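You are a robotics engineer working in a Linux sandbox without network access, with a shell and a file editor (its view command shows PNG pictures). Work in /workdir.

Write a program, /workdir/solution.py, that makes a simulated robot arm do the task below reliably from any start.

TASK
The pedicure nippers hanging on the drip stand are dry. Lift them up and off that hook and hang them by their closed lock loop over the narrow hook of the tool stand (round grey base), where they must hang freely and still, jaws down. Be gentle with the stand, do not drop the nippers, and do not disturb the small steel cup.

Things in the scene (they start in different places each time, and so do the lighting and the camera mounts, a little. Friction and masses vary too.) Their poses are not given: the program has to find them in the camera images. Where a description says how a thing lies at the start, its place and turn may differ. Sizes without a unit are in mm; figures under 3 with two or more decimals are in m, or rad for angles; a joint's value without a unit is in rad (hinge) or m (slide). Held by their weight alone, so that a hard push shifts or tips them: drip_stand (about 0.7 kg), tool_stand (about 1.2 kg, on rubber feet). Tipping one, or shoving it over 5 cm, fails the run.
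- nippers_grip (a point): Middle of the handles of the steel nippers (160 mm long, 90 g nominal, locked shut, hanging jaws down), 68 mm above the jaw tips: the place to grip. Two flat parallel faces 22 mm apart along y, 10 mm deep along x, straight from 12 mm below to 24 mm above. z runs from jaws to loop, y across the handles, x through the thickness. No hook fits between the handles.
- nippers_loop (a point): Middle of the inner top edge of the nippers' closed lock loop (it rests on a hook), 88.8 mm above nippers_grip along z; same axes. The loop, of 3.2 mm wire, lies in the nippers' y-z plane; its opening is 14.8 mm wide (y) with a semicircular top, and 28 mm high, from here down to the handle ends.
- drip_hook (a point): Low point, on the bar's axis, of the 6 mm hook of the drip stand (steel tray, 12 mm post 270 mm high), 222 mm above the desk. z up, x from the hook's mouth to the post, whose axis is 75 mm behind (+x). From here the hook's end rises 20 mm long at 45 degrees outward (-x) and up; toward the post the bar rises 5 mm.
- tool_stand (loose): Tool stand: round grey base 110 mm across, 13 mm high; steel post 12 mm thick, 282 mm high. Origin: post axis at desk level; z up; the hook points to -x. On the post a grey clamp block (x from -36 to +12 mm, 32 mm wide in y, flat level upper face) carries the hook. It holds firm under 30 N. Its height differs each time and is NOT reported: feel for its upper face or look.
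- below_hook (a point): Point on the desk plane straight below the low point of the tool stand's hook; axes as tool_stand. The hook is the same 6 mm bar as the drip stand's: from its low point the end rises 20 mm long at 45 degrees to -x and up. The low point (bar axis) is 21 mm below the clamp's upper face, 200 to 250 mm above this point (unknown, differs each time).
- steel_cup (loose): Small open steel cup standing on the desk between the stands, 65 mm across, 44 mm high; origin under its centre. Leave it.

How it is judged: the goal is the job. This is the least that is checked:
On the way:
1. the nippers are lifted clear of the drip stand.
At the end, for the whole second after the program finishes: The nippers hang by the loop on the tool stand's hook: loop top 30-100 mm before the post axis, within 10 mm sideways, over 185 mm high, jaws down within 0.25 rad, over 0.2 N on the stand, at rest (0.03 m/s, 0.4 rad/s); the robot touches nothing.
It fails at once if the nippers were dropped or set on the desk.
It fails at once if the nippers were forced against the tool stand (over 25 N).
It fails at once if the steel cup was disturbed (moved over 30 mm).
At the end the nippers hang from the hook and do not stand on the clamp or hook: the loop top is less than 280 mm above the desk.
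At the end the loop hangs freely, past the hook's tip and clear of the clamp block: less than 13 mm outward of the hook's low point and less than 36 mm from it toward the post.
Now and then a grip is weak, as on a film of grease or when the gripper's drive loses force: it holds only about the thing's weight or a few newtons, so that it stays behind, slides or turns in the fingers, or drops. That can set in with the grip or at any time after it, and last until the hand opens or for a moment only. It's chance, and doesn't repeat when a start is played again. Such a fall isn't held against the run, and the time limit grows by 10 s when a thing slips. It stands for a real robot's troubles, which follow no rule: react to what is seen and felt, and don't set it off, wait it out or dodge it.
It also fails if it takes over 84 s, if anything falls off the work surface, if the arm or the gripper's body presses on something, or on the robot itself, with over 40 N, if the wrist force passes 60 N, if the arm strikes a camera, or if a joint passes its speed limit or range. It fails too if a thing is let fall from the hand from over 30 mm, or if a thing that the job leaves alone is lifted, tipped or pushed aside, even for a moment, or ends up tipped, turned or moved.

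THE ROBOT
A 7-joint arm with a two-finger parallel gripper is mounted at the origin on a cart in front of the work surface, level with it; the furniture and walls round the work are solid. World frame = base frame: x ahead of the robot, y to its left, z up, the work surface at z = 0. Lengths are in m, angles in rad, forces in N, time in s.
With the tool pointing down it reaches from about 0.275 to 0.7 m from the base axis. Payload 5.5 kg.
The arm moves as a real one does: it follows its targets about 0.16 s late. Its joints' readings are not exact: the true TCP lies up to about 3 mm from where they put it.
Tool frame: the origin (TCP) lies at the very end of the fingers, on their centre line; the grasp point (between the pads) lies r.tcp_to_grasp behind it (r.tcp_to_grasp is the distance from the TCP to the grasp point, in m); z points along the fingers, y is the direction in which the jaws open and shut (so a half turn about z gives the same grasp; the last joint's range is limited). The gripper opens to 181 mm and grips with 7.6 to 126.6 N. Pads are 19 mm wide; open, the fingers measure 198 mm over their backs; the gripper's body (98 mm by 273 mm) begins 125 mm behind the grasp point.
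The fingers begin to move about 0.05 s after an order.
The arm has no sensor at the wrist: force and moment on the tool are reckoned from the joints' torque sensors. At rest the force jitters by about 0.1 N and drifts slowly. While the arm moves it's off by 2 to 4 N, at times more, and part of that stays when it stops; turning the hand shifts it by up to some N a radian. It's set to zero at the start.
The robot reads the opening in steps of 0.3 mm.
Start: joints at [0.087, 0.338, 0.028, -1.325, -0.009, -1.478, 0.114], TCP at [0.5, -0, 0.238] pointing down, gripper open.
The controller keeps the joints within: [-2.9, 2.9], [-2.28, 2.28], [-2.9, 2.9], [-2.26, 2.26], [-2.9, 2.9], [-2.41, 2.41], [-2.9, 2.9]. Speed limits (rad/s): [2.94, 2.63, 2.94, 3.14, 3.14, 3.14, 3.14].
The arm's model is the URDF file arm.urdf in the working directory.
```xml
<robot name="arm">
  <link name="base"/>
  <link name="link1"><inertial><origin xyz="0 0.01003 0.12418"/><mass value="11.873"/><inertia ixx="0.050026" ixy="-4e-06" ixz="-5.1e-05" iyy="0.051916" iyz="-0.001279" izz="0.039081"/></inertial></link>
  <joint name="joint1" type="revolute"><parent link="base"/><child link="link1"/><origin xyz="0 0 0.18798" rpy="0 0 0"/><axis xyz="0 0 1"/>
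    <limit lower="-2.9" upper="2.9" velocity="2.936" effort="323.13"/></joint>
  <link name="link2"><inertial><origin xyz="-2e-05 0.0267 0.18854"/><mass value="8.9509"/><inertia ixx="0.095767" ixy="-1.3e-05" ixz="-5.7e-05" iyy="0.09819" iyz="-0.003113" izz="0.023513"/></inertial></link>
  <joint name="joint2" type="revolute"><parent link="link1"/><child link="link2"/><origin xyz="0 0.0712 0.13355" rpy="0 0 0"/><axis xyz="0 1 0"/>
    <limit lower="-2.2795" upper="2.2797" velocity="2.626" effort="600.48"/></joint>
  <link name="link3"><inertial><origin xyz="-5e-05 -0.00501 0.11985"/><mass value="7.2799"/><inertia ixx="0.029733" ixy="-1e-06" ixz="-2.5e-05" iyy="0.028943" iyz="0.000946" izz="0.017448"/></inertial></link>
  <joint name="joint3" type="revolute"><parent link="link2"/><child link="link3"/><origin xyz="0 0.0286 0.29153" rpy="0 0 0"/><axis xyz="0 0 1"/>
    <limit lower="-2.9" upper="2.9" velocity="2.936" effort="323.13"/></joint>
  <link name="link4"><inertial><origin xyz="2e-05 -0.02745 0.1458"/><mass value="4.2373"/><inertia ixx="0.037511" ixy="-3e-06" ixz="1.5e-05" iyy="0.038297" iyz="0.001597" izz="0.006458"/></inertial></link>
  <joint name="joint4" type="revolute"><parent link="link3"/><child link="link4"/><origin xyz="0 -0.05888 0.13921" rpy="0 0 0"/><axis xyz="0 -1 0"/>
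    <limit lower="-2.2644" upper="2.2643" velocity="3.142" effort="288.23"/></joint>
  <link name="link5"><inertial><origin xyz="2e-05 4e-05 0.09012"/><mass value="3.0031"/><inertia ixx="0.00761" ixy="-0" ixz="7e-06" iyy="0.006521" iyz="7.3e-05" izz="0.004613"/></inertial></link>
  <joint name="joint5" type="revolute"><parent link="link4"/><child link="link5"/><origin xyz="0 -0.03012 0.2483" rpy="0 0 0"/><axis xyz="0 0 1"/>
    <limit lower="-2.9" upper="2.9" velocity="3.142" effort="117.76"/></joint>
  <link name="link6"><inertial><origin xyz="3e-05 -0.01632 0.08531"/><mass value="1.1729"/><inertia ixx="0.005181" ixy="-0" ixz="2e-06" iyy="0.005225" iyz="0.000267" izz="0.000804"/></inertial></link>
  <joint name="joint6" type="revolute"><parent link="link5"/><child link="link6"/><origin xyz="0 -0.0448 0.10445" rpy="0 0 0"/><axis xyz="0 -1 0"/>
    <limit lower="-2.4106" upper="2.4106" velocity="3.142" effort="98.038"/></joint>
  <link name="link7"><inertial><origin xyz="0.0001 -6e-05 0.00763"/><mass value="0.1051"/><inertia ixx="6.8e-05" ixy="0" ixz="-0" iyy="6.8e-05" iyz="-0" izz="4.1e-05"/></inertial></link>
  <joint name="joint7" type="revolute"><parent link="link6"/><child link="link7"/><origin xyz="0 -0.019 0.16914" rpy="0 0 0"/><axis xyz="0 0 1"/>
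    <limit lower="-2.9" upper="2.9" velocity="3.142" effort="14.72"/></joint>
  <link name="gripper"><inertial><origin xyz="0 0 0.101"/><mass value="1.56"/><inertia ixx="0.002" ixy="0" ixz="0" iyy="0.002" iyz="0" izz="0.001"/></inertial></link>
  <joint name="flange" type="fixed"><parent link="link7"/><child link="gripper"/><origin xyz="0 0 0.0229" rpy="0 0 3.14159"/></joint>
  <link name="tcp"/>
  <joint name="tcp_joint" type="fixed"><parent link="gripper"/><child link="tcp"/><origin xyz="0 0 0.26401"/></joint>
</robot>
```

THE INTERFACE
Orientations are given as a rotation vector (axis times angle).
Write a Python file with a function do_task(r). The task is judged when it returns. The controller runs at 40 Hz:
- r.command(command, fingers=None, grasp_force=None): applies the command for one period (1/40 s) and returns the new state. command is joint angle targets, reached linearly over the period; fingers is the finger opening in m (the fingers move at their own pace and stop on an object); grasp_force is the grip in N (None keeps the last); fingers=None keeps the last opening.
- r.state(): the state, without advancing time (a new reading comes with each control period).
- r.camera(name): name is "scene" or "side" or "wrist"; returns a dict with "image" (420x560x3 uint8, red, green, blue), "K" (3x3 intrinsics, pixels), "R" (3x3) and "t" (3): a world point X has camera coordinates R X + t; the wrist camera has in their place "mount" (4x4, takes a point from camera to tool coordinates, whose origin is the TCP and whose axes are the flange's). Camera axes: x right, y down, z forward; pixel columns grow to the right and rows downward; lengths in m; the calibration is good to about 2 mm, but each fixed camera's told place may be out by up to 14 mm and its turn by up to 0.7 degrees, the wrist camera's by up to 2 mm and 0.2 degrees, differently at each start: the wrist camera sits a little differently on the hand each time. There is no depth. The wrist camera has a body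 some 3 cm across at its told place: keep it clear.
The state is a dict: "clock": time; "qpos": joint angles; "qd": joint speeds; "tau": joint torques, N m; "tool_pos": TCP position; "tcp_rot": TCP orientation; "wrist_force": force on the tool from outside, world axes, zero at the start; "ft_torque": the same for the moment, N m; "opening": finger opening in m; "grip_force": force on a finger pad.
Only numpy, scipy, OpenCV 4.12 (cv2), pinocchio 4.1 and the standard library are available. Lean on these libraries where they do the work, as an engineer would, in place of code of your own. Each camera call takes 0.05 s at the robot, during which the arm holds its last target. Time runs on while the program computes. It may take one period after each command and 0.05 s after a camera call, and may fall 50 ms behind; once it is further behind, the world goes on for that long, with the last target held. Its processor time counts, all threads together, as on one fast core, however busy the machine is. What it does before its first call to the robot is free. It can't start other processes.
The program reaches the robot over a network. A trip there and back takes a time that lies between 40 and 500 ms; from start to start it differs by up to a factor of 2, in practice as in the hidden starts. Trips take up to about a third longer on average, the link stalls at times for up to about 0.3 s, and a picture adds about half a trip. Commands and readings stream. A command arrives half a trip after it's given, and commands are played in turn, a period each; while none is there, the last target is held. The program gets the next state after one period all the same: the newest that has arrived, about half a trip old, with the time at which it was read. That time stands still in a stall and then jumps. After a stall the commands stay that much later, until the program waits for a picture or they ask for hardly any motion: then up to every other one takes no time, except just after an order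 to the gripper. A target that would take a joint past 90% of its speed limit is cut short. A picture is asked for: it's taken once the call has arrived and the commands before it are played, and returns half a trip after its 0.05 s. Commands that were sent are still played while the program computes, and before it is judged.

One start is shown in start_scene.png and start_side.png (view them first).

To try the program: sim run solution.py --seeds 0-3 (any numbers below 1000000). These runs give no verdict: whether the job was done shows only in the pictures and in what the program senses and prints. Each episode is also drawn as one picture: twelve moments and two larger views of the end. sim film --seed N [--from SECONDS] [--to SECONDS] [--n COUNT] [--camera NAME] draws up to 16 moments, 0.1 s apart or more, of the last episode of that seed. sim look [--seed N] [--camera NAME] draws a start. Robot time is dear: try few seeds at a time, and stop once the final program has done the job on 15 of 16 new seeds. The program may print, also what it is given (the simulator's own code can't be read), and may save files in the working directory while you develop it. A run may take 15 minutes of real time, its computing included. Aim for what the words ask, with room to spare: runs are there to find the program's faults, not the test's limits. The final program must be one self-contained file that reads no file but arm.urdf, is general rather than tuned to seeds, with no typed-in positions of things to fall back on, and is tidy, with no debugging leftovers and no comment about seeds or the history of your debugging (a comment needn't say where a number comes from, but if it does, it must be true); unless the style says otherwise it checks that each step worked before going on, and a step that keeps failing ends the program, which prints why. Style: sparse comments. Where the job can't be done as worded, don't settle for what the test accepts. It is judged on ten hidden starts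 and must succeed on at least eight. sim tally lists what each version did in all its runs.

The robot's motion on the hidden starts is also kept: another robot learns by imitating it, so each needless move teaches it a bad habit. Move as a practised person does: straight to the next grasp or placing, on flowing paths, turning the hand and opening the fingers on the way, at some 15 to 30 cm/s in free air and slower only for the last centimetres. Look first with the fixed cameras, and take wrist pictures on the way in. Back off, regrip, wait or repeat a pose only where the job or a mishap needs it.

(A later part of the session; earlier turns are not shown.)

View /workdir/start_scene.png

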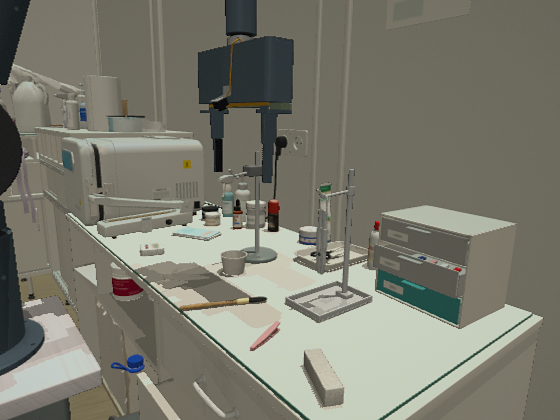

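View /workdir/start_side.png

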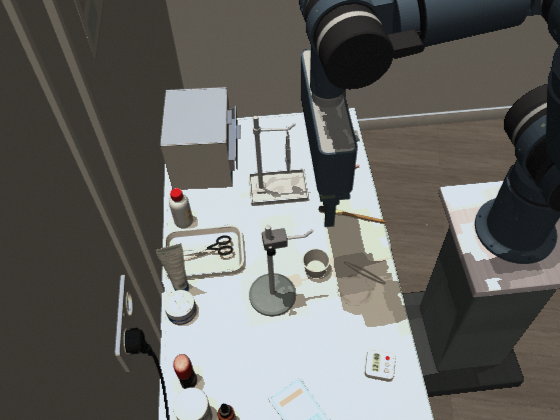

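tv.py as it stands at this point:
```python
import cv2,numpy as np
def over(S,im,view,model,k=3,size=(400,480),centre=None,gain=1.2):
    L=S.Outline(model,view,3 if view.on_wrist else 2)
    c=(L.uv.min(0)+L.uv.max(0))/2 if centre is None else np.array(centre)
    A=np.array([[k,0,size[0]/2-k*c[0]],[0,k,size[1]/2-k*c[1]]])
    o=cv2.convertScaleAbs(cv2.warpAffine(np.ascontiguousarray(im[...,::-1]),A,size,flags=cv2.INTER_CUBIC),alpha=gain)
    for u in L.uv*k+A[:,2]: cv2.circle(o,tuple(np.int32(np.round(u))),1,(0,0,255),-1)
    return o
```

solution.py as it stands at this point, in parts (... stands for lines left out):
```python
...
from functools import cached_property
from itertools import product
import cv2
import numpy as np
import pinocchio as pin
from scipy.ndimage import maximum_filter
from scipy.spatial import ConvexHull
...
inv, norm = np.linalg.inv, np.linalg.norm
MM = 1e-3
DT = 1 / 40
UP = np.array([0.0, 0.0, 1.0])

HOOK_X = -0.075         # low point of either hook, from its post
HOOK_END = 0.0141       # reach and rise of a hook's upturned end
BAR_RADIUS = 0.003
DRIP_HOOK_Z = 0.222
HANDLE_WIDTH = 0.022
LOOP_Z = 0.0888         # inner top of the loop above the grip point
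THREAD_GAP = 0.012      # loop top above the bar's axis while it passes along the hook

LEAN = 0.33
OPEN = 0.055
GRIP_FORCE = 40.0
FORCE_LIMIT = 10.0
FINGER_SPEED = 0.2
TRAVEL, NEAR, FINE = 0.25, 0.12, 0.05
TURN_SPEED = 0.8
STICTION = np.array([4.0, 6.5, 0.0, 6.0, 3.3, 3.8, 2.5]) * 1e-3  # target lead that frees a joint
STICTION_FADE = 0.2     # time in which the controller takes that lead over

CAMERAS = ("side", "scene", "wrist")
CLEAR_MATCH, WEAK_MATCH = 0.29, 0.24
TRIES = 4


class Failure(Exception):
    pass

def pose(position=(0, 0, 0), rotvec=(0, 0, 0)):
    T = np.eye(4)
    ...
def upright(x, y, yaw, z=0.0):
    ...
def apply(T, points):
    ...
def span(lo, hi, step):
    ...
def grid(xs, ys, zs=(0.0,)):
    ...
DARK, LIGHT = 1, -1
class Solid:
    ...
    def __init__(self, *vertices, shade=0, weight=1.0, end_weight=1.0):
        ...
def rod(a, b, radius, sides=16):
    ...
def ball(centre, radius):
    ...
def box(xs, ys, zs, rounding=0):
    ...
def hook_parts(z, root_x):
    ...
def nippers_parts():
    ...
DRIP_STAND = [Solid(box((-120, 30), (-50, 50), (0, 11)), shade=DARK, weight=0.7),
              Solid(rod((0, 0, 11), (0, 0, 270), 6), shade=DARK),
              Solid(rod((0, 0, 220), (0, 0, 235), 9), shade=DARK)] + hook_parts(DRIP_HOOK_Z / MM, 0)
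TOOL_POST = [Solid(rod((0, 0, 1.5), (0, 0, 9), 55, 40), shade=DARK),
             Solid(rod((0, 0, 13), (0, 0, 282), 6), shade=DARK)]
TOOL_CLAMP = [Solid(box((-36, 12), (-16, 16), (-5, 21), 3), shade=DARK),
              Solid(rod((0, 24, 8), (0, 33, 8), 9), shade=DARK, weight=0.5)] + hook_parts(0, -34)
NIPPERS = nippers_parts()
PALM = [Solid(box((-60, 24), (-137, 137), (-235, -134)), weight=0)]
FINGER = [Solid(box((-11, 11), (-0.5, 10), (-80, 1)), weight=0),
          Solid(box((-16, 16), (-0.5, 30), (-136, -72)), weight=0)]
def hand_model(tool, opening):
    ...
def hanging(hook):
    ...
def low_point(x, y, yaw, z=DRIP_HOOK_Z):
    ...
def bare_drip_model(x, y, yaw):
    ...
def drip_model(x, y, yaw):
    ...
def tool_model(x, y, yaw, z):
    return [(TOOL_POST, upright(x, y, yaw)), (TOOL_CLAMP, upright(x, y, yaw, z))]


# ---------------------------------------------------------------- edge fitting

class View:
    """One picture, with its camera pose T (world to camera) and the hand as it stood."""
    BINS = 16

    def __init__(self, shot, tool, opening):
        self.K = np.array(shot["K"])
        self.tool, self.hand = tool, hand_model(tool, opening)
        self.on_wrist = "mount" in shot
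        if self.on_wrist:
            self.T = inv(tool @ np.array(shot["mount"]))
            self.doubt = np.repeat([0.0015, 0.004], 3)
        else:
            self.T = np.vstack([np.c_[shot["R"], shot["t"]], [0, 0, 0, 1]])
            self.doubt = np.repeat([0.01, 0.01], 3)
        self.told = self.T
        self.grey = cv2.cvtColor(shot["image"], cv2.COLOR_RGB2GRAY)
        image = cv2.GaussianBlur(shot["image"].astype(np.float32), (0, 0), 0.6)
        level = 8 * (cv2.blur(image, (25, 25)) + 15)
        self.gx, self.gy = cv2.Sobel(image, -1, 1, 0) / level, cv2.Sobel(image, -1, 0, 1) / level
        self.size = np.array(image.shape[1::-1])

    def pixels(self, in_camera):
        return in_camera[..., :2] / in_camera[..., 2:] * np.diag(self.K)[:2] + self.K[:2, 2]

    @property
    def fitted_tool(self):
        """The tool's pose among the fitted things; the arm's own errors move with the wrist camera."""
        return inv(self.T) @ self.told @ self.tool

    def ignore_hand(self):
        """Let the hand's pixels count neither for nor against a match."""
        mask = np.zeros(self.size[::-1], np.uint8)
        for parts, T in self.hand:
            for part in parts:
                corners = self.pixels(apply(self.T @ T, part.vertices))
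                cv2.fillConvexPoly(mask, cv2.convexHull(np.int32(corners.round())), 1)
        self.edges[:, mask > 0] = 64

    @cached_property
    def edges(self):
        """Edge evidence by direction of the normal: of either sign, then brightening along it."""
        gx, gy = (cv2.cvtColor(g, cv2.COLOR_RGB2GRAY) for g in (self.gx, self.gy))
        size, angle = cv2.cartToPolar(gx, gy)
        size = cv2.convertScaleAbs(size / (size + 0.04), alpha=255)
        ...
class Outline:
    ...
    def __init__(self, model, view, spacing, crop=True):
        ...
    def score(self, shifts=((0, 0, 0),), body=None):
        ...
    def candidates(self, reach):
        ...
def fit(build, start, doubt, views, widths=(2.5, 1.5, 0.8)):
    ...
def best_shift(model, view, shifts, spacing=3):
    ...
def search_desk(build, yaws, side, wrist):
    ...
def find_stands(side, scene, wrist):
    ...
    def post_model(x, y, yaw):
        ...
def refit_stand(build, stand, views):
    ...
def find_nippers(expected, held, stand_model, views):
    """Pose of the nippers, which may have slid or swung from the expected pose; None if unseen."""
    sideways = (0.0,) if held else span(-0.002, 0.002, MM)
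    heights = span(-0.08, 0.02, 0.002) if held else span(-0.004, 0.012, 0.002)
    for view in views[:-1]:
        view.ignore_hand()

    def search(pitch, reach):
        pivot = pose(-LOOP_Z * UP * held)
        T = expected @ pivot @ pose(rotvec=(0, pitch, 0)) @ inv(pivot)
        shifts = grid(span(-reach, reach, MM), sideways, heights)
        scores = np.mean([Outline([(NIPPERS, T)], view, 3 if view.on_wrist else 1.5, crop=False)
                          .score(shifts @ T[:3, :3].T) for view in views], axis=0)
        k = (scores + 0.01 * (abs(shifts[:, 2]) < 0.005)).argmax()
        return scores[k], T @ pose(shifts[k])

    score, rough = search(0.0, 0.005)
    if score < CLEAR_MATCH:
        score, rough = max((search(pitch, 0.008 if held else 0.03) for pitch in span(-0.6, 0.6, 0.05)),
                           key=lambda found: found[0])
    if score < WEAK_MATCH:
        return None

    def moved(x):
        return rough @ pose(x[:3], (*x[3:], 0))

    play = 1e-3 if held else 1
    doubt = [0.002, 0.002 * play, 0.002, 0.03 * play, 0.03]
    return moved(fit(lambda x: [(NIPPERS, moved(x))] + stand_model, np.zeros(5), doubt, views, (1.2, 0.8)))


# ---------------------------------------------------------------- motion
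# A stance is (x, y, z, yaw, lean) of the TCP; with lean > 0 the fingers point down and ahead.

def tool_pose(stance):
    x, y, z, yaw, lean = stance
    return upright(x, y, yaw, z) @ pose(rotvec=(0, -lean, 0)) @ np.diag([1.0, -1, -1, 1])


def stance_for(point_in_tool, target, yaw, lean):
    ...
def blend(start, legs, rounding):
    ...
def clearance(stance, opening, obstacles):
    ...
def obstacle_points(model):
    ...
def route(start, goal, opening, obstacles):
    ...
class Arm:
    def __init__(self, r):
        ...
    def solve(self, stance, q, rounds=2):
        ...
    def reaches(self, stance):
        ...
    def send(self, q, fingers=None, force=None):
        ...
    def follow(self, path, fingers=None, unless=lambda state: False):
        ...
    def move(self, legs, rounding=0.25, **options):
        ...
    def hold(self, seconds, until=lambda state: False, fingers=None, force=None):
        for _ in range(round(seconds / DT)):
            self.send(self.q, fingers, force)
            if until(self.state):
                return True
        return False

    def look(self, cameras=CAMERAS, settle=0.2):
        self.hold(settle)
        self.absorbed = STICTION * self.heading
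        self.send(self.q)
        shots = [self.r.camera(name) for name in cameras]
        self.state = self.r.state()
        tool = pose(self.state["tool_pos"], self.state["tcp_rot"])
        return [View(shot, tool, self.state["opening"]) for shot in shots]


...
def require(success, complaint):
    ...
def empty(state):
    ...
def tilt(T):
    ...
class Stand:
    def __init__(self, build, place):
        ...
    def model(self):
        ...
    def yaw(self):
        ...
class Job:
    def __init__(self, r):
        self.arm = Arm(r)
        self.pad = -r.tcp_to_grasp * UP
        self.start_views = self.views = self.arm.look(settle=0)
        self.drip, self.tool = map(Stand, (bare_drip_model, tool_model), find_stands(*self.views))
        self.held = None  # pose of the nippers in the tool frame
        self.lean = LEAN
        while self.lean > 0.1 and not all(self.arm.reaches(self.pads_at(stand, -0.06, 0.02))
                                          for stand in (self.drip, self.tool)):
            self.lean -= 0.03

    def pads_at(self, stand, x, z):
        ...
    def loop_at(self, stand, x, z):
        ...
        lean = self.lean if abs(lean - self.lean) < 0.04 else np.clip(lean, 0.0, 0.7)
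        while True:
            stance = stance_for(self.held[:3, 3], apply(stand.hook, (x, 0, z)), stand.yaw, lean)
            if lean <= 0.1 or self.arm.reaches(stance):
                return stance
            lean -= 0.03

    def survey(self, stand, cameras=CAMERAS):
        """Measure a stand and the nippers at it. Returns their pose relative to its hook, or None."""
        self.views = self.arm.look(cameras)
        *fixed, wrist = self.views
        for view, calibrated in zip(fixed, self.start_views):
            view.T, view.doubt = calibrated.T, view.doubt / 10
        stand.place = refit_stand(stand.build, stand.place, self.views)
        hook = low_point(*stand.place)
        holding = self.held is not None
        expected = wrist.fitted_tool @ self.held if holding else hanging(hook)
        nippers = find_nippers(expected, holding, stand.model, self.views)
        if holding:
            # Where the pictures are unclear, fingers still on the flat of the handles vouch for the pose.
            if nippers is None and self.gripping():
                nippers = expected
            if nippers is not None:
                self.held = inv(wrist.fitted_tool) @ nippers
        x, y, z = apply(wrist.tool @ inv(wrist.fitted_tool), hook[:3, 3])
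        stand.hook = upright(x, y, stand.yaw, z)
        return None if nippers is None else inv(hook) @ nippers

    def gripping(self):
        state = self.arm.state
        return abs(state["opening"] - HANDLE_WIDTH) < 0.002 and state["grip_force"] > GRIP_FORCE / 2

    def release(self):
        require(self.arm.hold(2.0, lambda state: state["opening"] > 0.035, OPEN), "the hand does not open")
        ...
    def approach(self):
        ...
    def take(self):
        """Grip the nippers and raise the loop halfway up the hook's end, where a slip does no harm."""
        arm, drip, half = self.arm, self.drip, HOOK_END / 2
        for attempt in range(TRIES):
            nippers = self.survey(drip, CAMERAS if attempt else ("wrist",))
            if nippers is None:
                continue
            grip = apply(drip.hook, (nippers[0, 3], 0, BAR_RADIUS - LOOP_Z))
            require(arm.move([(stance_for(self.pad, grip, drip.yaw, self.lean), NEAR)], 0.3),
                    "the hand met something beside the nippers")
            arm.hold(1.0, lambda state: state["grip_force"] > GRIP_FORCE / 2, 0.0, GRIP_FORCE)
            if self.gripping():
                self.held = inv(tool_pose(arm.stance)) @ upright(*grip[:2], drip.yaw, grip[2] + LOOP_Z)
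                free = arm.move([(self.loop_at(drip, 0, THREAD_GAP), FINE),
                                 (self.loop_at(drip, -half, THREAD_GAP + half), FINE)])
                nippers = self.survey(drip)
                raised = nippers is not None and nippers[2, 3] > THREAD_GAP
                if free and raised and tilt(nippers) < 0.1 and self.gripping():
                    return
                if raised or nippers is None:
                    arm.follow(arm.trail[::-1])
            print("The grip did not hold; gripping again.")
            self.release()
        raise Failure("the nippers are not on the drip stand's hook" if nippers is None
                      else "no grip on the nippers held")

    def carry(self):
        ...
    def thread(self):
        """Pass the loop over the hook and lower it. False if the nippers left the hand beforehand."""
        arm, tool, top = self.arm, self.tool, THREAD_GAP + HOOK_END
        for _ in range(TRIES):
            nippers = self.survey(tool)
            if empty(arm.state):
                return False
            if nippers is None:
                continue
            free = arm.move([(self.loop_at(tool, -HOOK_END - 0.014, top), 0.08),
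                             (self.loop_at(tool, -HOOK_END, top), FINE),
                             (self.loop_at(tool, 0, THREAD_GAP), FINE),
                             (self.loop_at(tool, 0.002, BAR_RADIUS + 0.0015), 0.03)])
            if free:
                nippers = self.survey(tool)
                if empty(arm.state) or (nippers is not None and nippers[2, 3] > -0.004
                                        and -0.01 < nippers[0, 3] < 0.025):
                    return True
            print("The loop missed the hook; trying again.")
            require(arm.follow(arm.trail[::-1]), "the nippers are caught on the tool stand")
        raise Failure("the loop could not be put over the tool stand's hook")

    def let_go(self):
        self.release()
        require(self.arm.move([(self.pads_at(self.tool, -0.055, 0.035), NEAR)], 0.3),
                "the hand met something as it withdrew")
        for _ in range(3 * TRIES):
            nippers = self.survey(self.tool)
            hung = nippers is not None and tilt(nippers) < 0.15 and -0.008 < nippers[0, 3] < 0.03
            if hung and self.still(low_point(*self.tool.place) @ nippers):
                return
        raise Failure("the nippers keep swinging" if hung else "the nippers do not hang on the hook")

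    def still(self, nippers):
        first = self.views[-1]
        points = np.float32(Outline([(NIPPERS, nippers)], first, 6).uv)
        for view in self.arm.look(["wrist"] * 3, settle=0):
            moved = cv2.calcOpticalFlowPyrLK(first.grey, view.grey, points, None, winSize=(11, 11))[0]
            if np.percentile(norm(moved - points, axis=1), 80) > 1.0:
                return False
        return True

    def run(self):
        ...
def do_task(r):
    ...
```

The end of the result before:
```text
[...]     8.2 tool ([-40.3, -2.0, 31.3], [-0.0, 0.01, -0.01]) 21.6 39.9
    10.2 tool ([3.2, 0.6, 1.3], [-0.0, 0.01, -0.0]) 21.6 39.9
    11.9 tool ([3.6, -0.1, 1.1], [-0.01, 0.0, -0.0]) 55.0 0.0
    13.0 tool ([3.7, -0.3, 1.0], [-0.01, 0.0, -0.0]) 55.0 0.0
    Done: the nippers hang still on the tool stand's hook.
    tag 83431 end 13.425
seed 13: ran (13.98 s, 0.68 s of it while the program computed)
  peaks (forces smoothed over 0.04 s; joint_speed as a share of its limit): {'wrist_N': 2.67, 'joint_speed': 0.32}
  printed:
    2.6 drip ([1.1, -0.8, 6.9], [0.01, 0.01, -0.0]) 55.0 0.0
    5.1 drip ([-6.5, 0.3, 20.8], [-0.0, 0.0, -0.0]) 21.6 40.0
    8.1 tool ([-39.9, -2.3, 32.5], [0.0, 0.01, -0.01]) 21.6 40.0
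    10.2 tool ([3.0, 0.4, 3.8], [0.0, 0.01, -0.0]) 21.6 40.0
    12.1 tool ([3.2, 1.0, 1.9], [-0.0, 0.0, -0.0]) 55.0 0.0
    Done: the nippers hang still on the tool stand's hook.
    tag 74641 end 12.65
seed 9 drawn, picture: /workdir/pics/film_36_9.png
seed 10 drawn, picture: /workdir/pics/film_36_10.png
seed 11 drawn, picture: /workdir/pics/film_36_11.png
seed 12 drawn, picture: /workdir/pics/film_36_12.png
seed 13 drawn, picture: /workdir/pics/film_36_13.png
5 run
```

```bash
cd /workdir; cat > t8.py <<'E'
import solution as S,pickle,numpy as np,cv2,sys
from tv import over
np.set_printoptions(precision=1,suppress=True,linewidth=190)
rows=[]
for tag,i,z in (('52678',2,.021),('81464',2,.021),('83431',4,.004),('65270',5,.007)):
    sh=pickle.load(open(f'data/run_{tag}.pkl','rb'))['shots'];G=[k for k,x in enumerate(sh) if x[0]=='side']
    mk=lambda k:[S.View(sh[i][1],S.pose(sh[k+2][2]['tool_pos'],sh[k+2][2]['tcp_rot']),sh[i][2]['opening']) for i in range(k,k+3)]
    V=mk(0);a,b=S.find_stands(*V);U=mk(G[i]);w=U[2]
    for u,v in zip(U[:2],V):u.T=v.T;u.doubt=u.doubt/10
    bu,st=(S.bare_drip_model,a) if i<3 else (S.tool_model,b)
    if i==2:U=mk(G[1]);w=U[2];i=1
    if tag=='83431':U=mk(G[3]);w=U[2];i=3
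    for u,v in zip(U[:2],V):u.T=v.T;u.doubt=v.doubt/10
    st=S.refit_stand(bu,st,U)
    N=w.fitted_tool@S.pose((0,0,-.0115))@np.diag([1,-1,-1,1])@S.pose(rotvec=(0,.33,0))@S.pose(S.UP*S.LOOP_Z)
    T=S.find_nippers(N,True,bu(*st),U);print((S.inv(S.low_point(*st))@T)[:3,3]*1e3,(S.inv(S.low_point(*st))@N)[:3,3]*1e3)
    m=[(S.NIPPERS,T)]+bu(*st)
    rows.append(np.hstack([over(S,sh[G[i]+2][1]['image'],w,m,4,(400,470),(243,225),1.3)]+[over(S,sh[G[i]+j][1]['image'],U[j],mm,7,(330,470),U[j].pixels(S.apply(U[j].T@T,(0.0,0,-.11))),1.3) for j in (0,1) for mm in (m,m[1:])]))
cv2.imwrite('b.png',np.vstack(rows))
E
python3 t8.py
```

View /workdir/b.png

```text
[-6.3  0.7 22.8] [-5.6  0.6 18. ]
[-9.   0.7 13.7] [-6.3  0.7 17.3]
[3.3 0.6 0.1] [3.2 0.6 1. ]
[ 3.7 -0.3  4.9] [ 2.5 -0.3  5.9]
```

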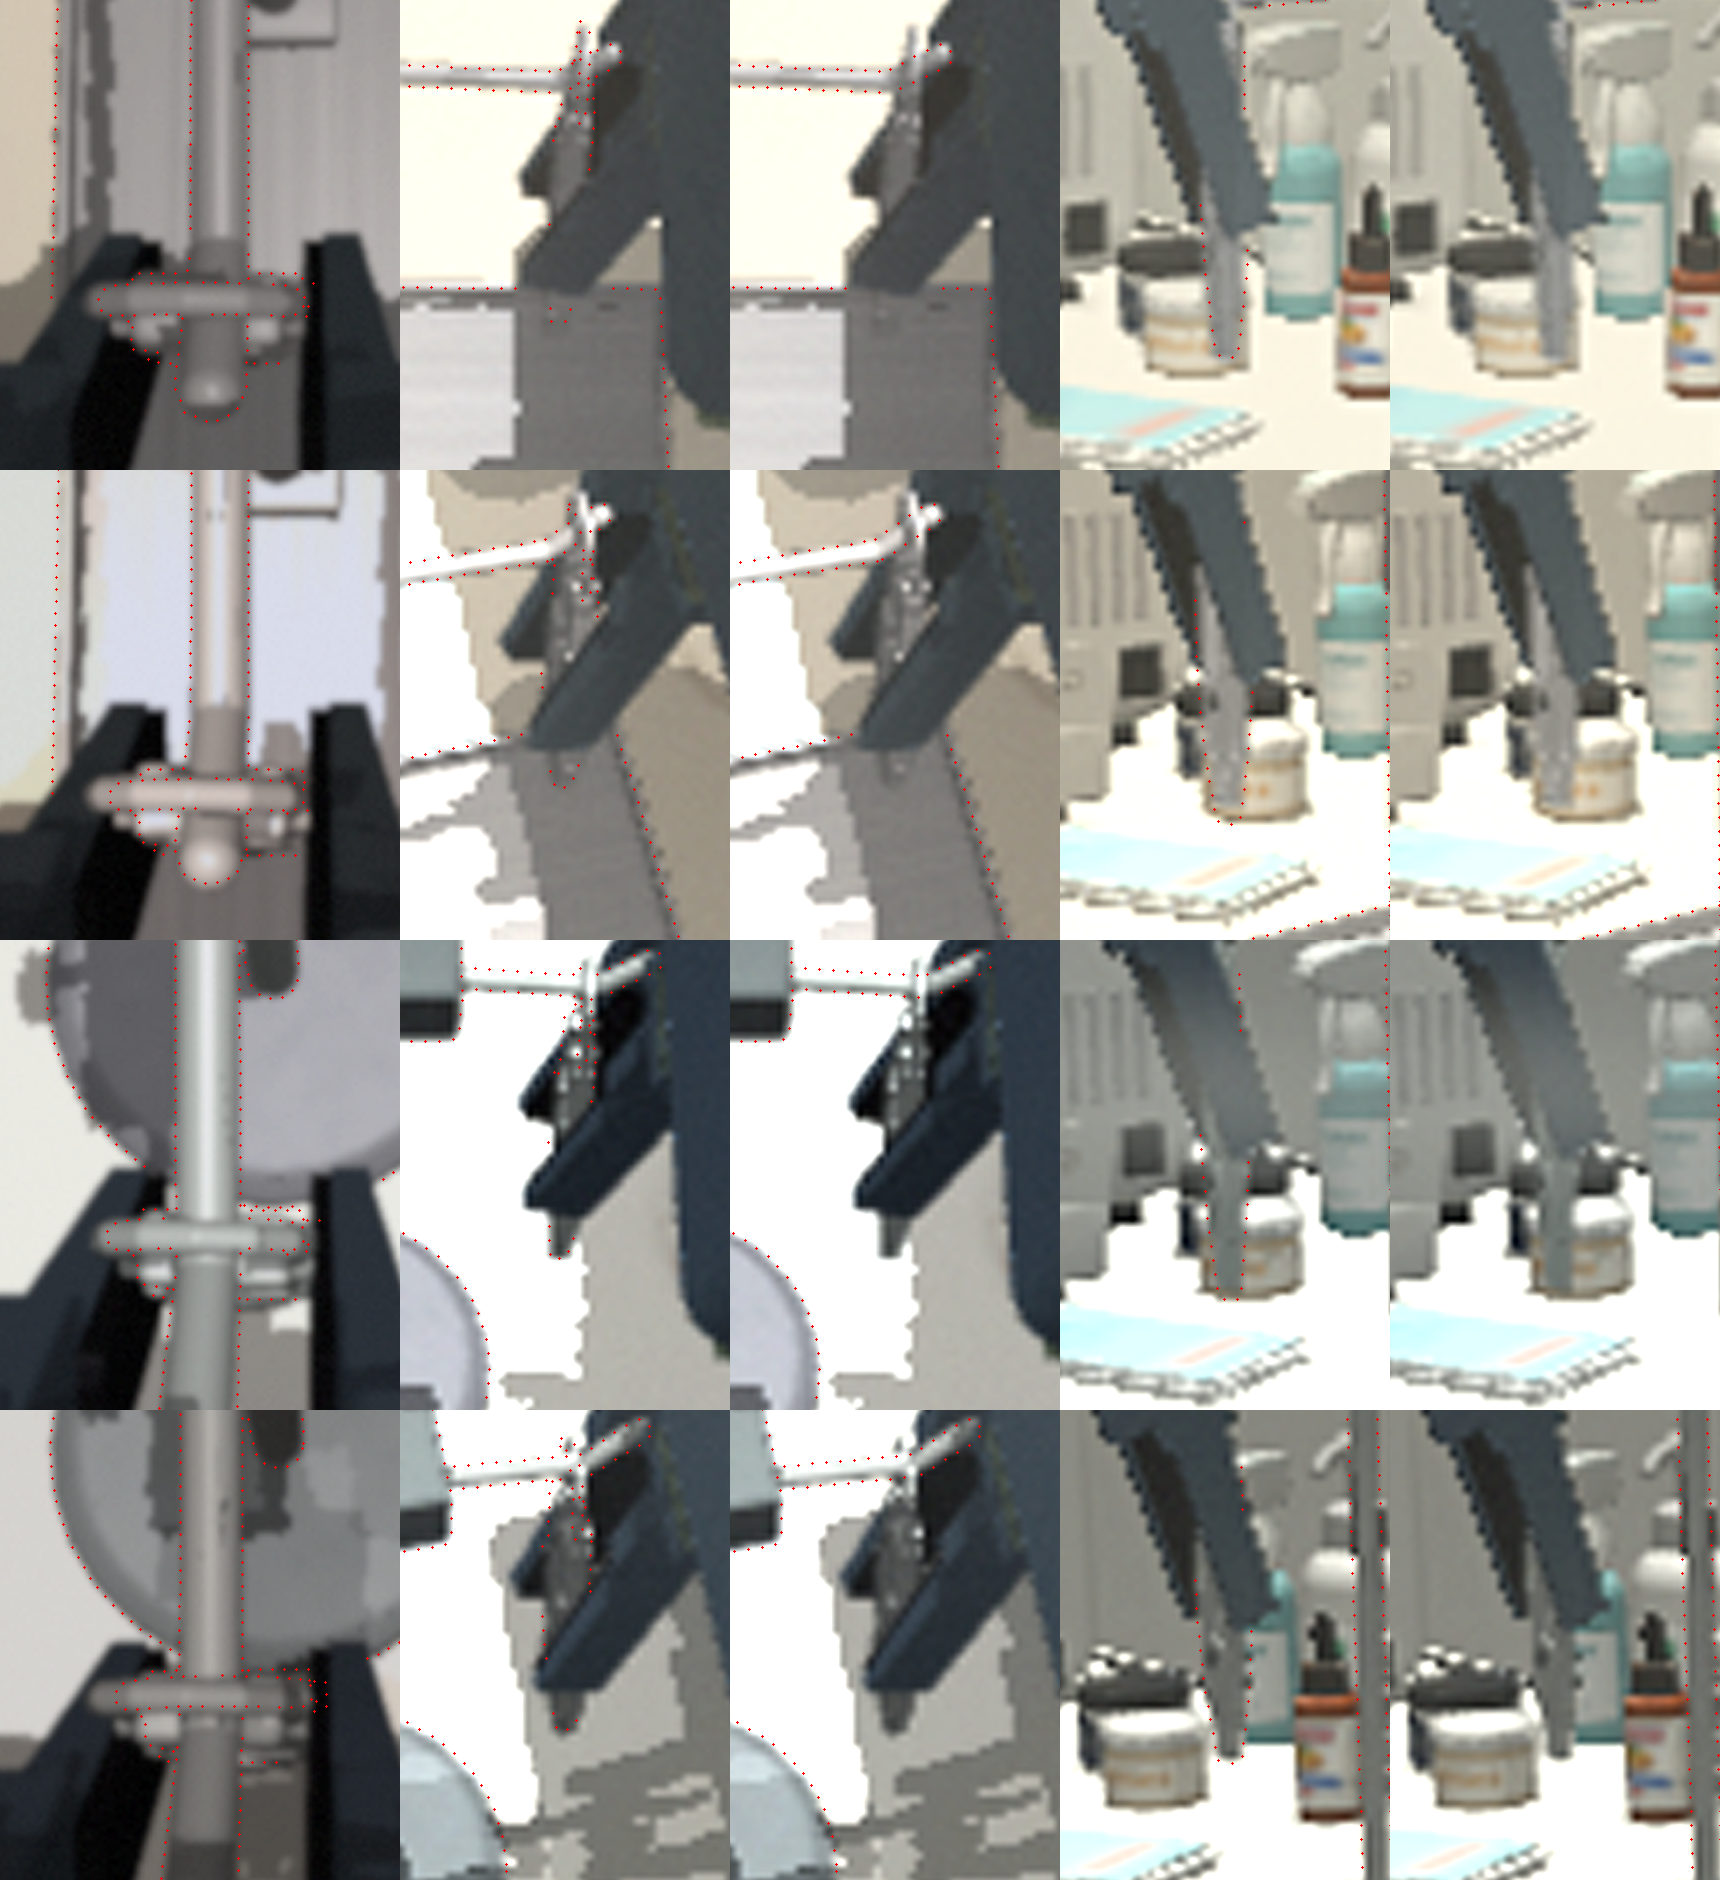

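```bash
cd /workdir; python3 - <<'E'
s=open('solution.py').read()
s=s.replace('''

# ---------------------------------------------------------------- motion''','''

def loop_drift(before, now, held):
    """How far, in pixels, the held loop's end has moved against the finger behind it; inf if gone."""
    ends = before.pixels(apply(before.told @ before.tool @ held, [(0, y, -0.006) for y in (-0.01, 0.01)]))
    end = tuple(ends[abs(ends[:, 0] - before.K[0, 2]).argmax()])
    patch, area = (cv2.resize(cv2.getRectSubPix(view.grey, size, end), None, fx=4, fy=4)
                   for view, size in ((before, (13, 17)), (now, (21, 25))))
    _, match, _, at = cv2.minMaxLoc(cv2.matchTemplate(area, patch, cv2.TM_CCOEFF_NORMED))
    return abs(np.array(at) / 4 - 4) if match > 0.8 else np.full(2, np.inf)


# ---------------------------------------------------------------- motion''')
a=s.index("    def survey(");b=s.index("    def gripping")
s=s[:a]+'''    def survey(self, stand, thorough=False):
        """Measure a stand and the nippers at it. Returns their pose relative to its hook, or None."""
        wrist = self.wrist = self.arm.look(["wrist"])[0]
        holding = self.held is not None
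        moved = holding and (loop_drift(self.grip_view, wrist, self.held) > (0.8, 2.5)).any()
        fixed = self.arm.look(["side", "scene"], settle=0) if thorough or moved else []
        for view, calibrated in zip(fixed, self.start_views):
            view.T, view.doubt = calibrated.T, view.doubt / 10
        stand.place = refit_stand(stand.build, stand.place, fixed + [wrist])
        hook = low_point(*stand.place)
        x, y, _ = apply(wrist.tool @ inv(wrist.fitted_tool), hook[:3, 3])
        stand.hook = upright(x, y, stand.yaw, hook[2, 3])
        expected = inv(stand.hook) @ wrist.tool @ self.held if holding else hanging(np.eye(4))
        if holding and not moved:
            return expected
        found = find_nippers(hook @ expected, holding, stand.model, fixed + [wrist])
        if found is None:
            return None
        if holding:
            self.held, self.grip_view = inv(wrist.tool) @ stand.hook @ inv(hook) @ found, wrist
        return inv(hook) @ found

'''+s[b:]
s=s.replace('self.start_views = self.views = self.arm.look(settle=0)','self.start_views = self.arm.look(["side", "scene", "wrist"], settle=0)').replace("find_stands(*self.views)","find_stands(*self.start_views)")
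s=s.replace("tool frame\n        self.lean","tool frame\n        self.grip_view = self.wrist = None  # wrist pictures: when self.held was set, and the latest\n        self.lean")
s=s.replace('CAMERAS = ("side", "scene", "wrist")\n','').replace("cameras=CAMERAS, settle=0.2","cameras, settle=0.25").replace('CAMERAS if attempt else ("wrist",)','thorough=attempt > 0')
s=s.replace('''grip[2] + LOOP_Z)
''','''grip[2] + LOOP_Z)
                self.grip_view = arm.look(["wrist"], settle=0)[0]
''')
s=s.replace('''            nippers = self.survey(self.tool)
            hung''','''            nippers = self.survey(self.tool, thorough=True)
            hung''').replace("first = self.views[-1]\n",'first, *later = self.arm.look(["wrist"] * 4, settle=0)\n').replace("nippers)], first, 6)","nippers)], self.wrist, 6)").replace('in self.arm.look(["wrist"] * 3, settle=0):','in later:')
s=s.replace("THREAD_GAP = 0.012 ","THREAD_GAP = 0.011 ").replace("BAR_RADIUS + 0.0015), 0.03","BAR_RADIUS), 0.03").replace("span(-0.08, 0.02, 0.002)","span(-0.08, 0.012, 0.002)").replace("nippers[2, 3] > THREAD_GAP\n","nippers[2, 3] > THREAD_GAP + 0.003\n")
open('solution.py','w').write(s)
E
cat > t9.py <<'E'
import solution as S,pickle,numpy as np,cv2
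H=S.pose((0,0,-.0115))@np.diag([1,-1,-1,1])@S.pose(rotvec=(0,.33,0))@S.pose(S.UP*S.LOOP_Z)
mm=cv2.minMaxLoc;M=[]
def f(x): r=mm(x);M.append(round(r[1],2));return r
cv2.minMaxLoc=f
for tag in ('56129','56596','93358','72078','75882','59587','65328','65270'):
    W=[S.View(c,S.pose(s['tool_pos'],s['tcp_rot']),s['opening']) for n,c,s in pickle.load(open(f'data/run_{tag}.pkl','rb'))['shots'] if n=='wrist']
    print([(S.loop_drift(W[2],W[i],H).tolist(),M[-1]) for i in (3,4,5,6)])
E
python3 t9.py
```

```text
[([0.75, 0.75], 0.87), ([0.0, 0.0], 1.0), ([0.25, 0.25], 1.0), ([inf, inf], 0.2)]
[([0.25, 0.0], 0.98), ([1.5, 0.0], 0.93), ([0.5, 0.0], 0.99), ([inf, inf], 0.21)]
[([0.5, 0.0], 0.95), ([1.0, 0.0], 0.85), ([1.0, 0.0], 0.85), ([inf, inf], 0.22)]
[([0.25, 0.5], 0.95), ([0.0, 0.0], 1.0), ([0.0, 0.0], 1.0), ([inf, inf], 0.38)]
[([0.5, 0.25], 0.92), ([0.0, 0.0], 0.99), ([0.25, 0.0], 0.99), ([inf, inf], 0.46)]
[([0.0, 0.25], 0.99), ([0.25, 1.5], 0.98), ([0.25, 1.5], 0.98), ([inf, inf], 0.12)]
[([0.25, 0.25], 0.99), ([0.0, 0.25], 1.0), ([0.0, 0.0], 1.0), ([inf, inf], 0.23)]
[([0.0, 0.0], 1.0), ([0.25, 0.0], 0.99), ([0.25, 0.0], 0.99), ([inf, inf], 0.7)]
```

```bash
cd /workdir; cat > t10.py <<'E'
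import solution as S,pickle,numpy as np,cv2
H=S.pose((0,0,-.0115))@np.diag([1,-1,-1,1])@S.pose(rotvec=(0,.33,0))@S.pose(S.UP*S.LOOP_Z)
mm=cv2.minMaxLoc;M=[]
def f(x): r=mm(x);M.append(round(r[1],2));return r
cv2.minMaxLoc=f;cols=[]
for tag in ('56129','56596','93358','72078','75882','59587','65328','65270'):
    C=[(c,s) for n,c,s in pickle.load(open(f'data/run_{tag}.pkl','rb'))['shots'] if n=='wrist']
    W=[S.View(c,S.pose(s['tool_pos'],s['tcp_rot']),s['opening']) for c,s in C]
    e=W[2].pixels(S.apply(W[2].T@W[2].tool@H,(0,.01,-.006)))
    for w,(c,s) in zip(W,C): w.grey=np.log(np.float32(c['image'][...,0])+8)
    print([(S.loop_drift(W[2],W[i],H).tolist(),M[-1]) for i in (3,4,5,6)])
    cols.append(np.vstack([cv2.rectangle(cv2.resize(cv2.getRectSubPix(C[i][0]['image'],(33,33),tuple(e))[...,::-1],None,fx=7,fy=7,interpolation=0),(70,56),(161,175),(0,0,255)) for i in (2,3,4,5)]))
cv2.imwrite('a.png',cv2.convertScaleAbs(np.hstack(cols),alpha=1.7))
E
python3 t10.py
```

View /workdir/a.png

```text
[([0.0, 0.25], 0.92), ([0.0, 0.0], 1.0), ([0.0, 0.0], 1.0), ([inf, inf], 0.09)]
[([0.25, 0.25], 0.98), ([1.25, 0.0], 0.95), ([0.5, 0.0], 0.98), ([inf, inf], 0.2)]
[([0.25, 0.0], 0.97), ([0.75, 0.0], 0.93), ([0.75, 0.0], 0.93), ([inf, inf], 0.19)]
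[([0.0, 0.25], 0.97), ([0.0, 0.0], 1.0), ([0.0, 0.0], 1.0), ([inf, inf], 0.4)]
[([0.25, 0.25], 0.96), ([0.0, 0.0], 0.99), ([0.0, 0.0], 1.0), ([inf, inf], 0.41)]
[([0.0, 0.25], 0.99), ([0.25, 1.25], 0.97), ([0.0, 1.25], 0.97), ([inf, inf], 0.11)]
[([0.0, 0.25], 0.99), ([0.0, 0.25], 1.0), ([0.0, 0.25], 1.0), ([inf, inf], 0.15)]
[([0.0, 0.0], 1.0), ([0.25, 0.0], 1.0), ([0.25, 0.0], 1.0), ([inf, inf], 0.67)]
```

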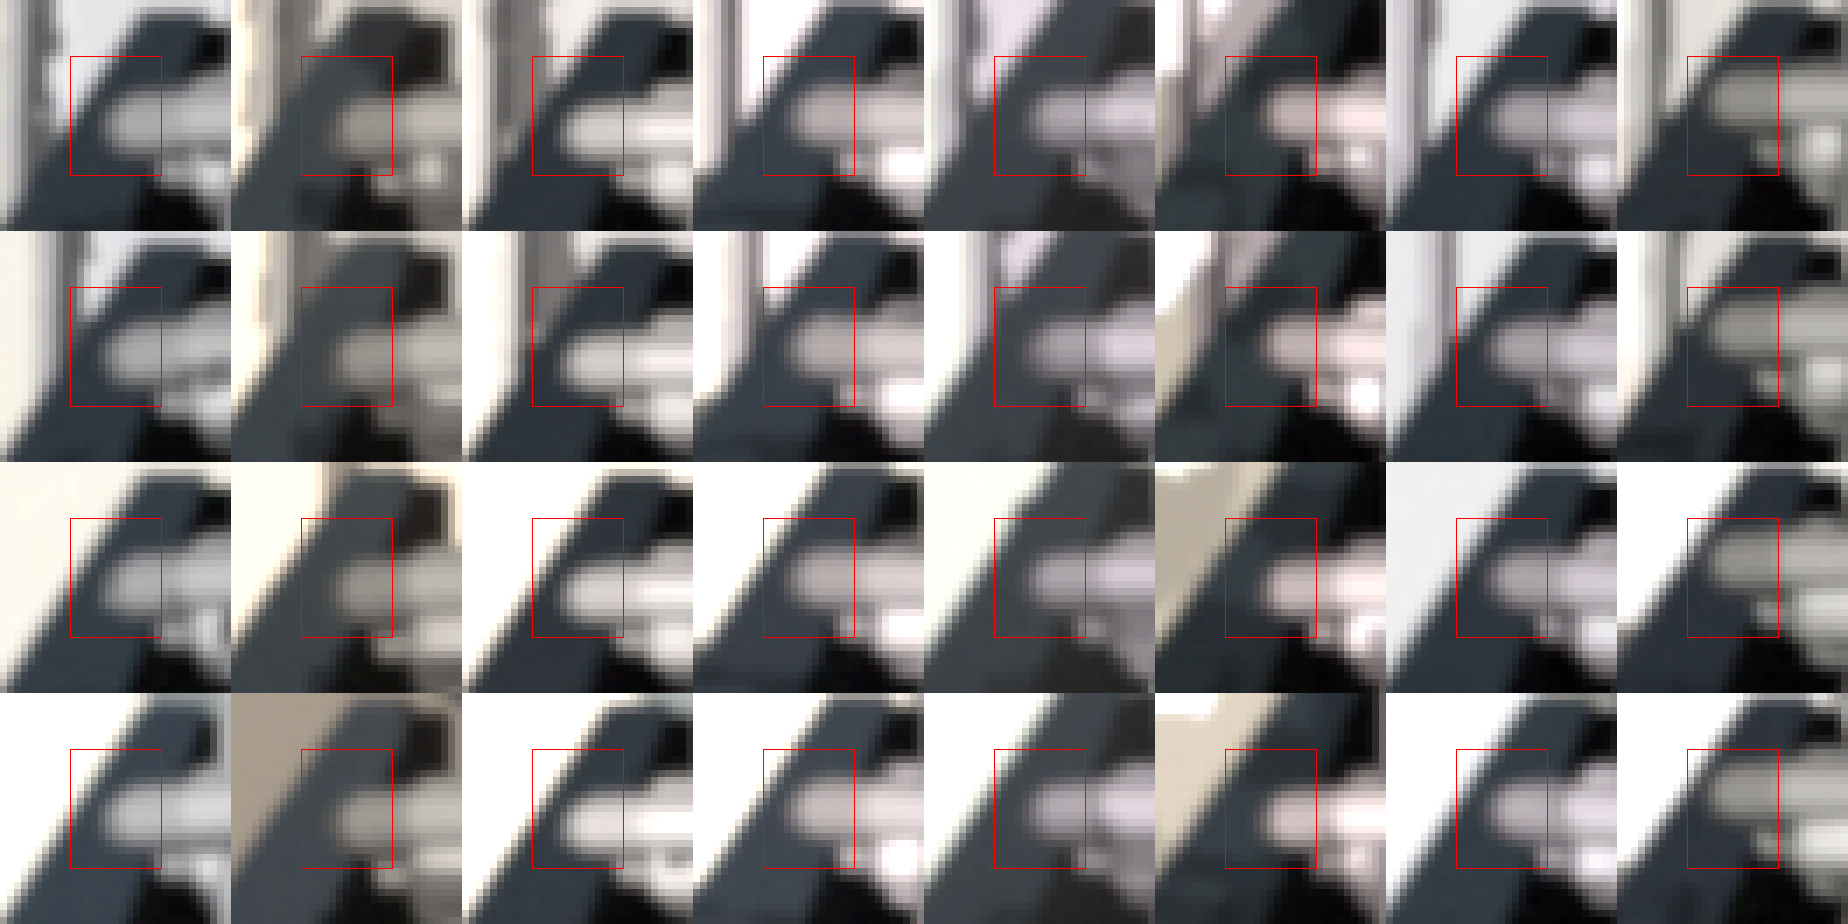

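```bash
cd /workdir; python3 - <<'E'
s=open('solution.py').read()
a=s.index("    def ignore_hand");b=s.index("    @cached_property")
s=s[:a]+'''    def hand_mask(self):
        mask = np.zeros_like(self.grey)
        for parts, T in self.hand:
            for part in parts:
                corners = self.pixels(apply((self.told if self.on_wrist else self.T) @ T, part.vertices))
                cv2.fillConvexPoly(mask, cv2.convexHull(np.int32(corners.round())), 1)
        return mask

'''+s[b:]
s=s.replace("        view.ignore_hand()\n","        view.edges[:, view.hand_mask() > 0] = 64  # the hand counts neither for nor against a match\n")
a=s.index("    patch, area =");b=s.index("    return abs(np.array(at)")
s=s[:a]+'''
    def crop(image, size):
        return cv2.resize(cv2.getRectSubPix(image, size, end), None, fx=4, fy=4)

    mask = crop(cv2.erode(before.hand_mask(), None, iterations=ER), (13, 17))
    matches = cv2.matchTemplate(crop(now.grey, (21, 25)), crop(before.grey, (13, 17)),
                                cv2.TM_CCOEFF_NORMED, mask=mask if mask.mean() > 0.3 else None)
    _, match, _, at = cv2.minMaxLoc(np.nan_to_num(matches, posinf=0))
'''+s[b:]
open('solution.py','w').write(s)
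E
for e in 2 3 4; do echo ER $e; sed "s/^H=/S.ER=$e;H=/" t9.py > t9b.py; python3 t9b.py; done
```

```text
ER 2
[([0.0, 0.0], 1.0), ([0.0, 0.0], 1.0), ([0.0, 0.0], 1.0), ([inf, inf], 0.28)]
[([0.25, 0.0], 0.98), ([0.25, 0.0], 0.99), ([0.25, 0.0], 0.99), ([inf, inf], 0.29)]
[([0.0, 0.0], 1.0), ([0.0, 0.0], 1.0), ([0.0, 0.0], 1.0), ([inf, inf], 0.28)]
[([0.0, 0.0], 1.0), ([0.0, 0.0], 1.0), ([0.0, 0.0], 1.0), ([inf, inf], 0.43)]
[([0.0, 0.0], 1.0), ([0.25, 0.0], 1.0), ([0.0, 0.25], 1.0), ([inf, inf], 0.24)]
[([0.0, 0.0], 1.0), ([0.0, 1.5], 0.99), ([0.0, 1.5], 0.98), ([inf, inf], 0.22)]
[([0.0, 0.25], 1.0), ([0.0, 0.25], 1.0), ([0.0, 0.25], 1.0), ([inf, inf], 0.28)]
[([0.0, 0.0], 1.0), ([0.0, 0.0], 1.0), ([0.0, 0.0], 1.0), ([inf, inf], 0.67)]
ER 3
[([0.0, 0.0], 1.0), ([0.0, 0.0], 1.0), ([0.0, 0.0], 1.0), ([inf, inf], 0.25)]
[([0.25, 0.0], 0.98), ([0.25, 0.0], 0.99), ([0.25, 0.0], 0.99), ([inf, inf], 0.31)]
[([0.0, 0.0], 1.0), ([0.0, 0.0], 1.0), ([0.0, 0.0], 1.0), ([inf, inf], 0.23)]
[([0.0, 0.0], 1.0), ([0.0, 0.0], 1.0), ([0.0, 0.0], 1.0), ([inf, inf], 0.49)]
[([0.0, 0.0], 1.0), ([0.25, 0.0], 1.0), ([0.0, 0.25], 1.0), ([inf, inf], 0.25)]
[([0.0, 0.0], 1.0), ([0.0, 1.5], 0.99), ([0.0, 1.5], 0.98), ([inf, inf], 0.21)]
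[([0.0, 0.25], 1.0), ([0.0, 0.25], 1.0), ([0.0, 0.25], 1.0), ([inf, inf], 0.26)]
[([0.0, 0.0], 1.0), ([0.0, 0.0], 1.0), ([0.0, 0.0], 1.0), ([inf, inf], 0.69)]
ER 4
[([0.0, 0.0], 1.0), ([0.0, 0.0], 1.0), ([0.0, 0.0], 1.0), ([inf, inf], 0.21)]
[([0.25, 0.0], 0.98), ([0.25, 0.0], 0.99), ([0.25, 0.0], 0.99), ([inf, inf], 0.36)]
[([0.0, 0.0], 1.0), ([0.0, 0.0], 1.0), ([0.0, 0.0], 1.0), ([inf, inf], 0.23)]
[([0.0, 0.0], 1.0), ([0.0, 0.0], 1.0), ([0.0, 0.0], 1.0), ([inf, inf], 0.56)]
[([0.0, 0.0], 1.0), ([0.0, 0.0], 1.0), ([0.0, 0.25], 1.0), ([inf, inf], 0.3)]
[([0.0, 0.0], 1.0), ([0.0, 1.5], 0.99), ([0.0, 1.5], 0.98), ([inf, inf], 0.18)]
[([0.0, 0.25], 1.0), ([0.0, 0.25], 1.0), ([0.0, 0.25], 1.0), ([inf, inf], 0.32)]
[([0.25, 0.0], 1.0), ([0.25, 0.0], 1.0), ([0.25, 0.0], 1.0), ([inf, inf], 0.72)]
```

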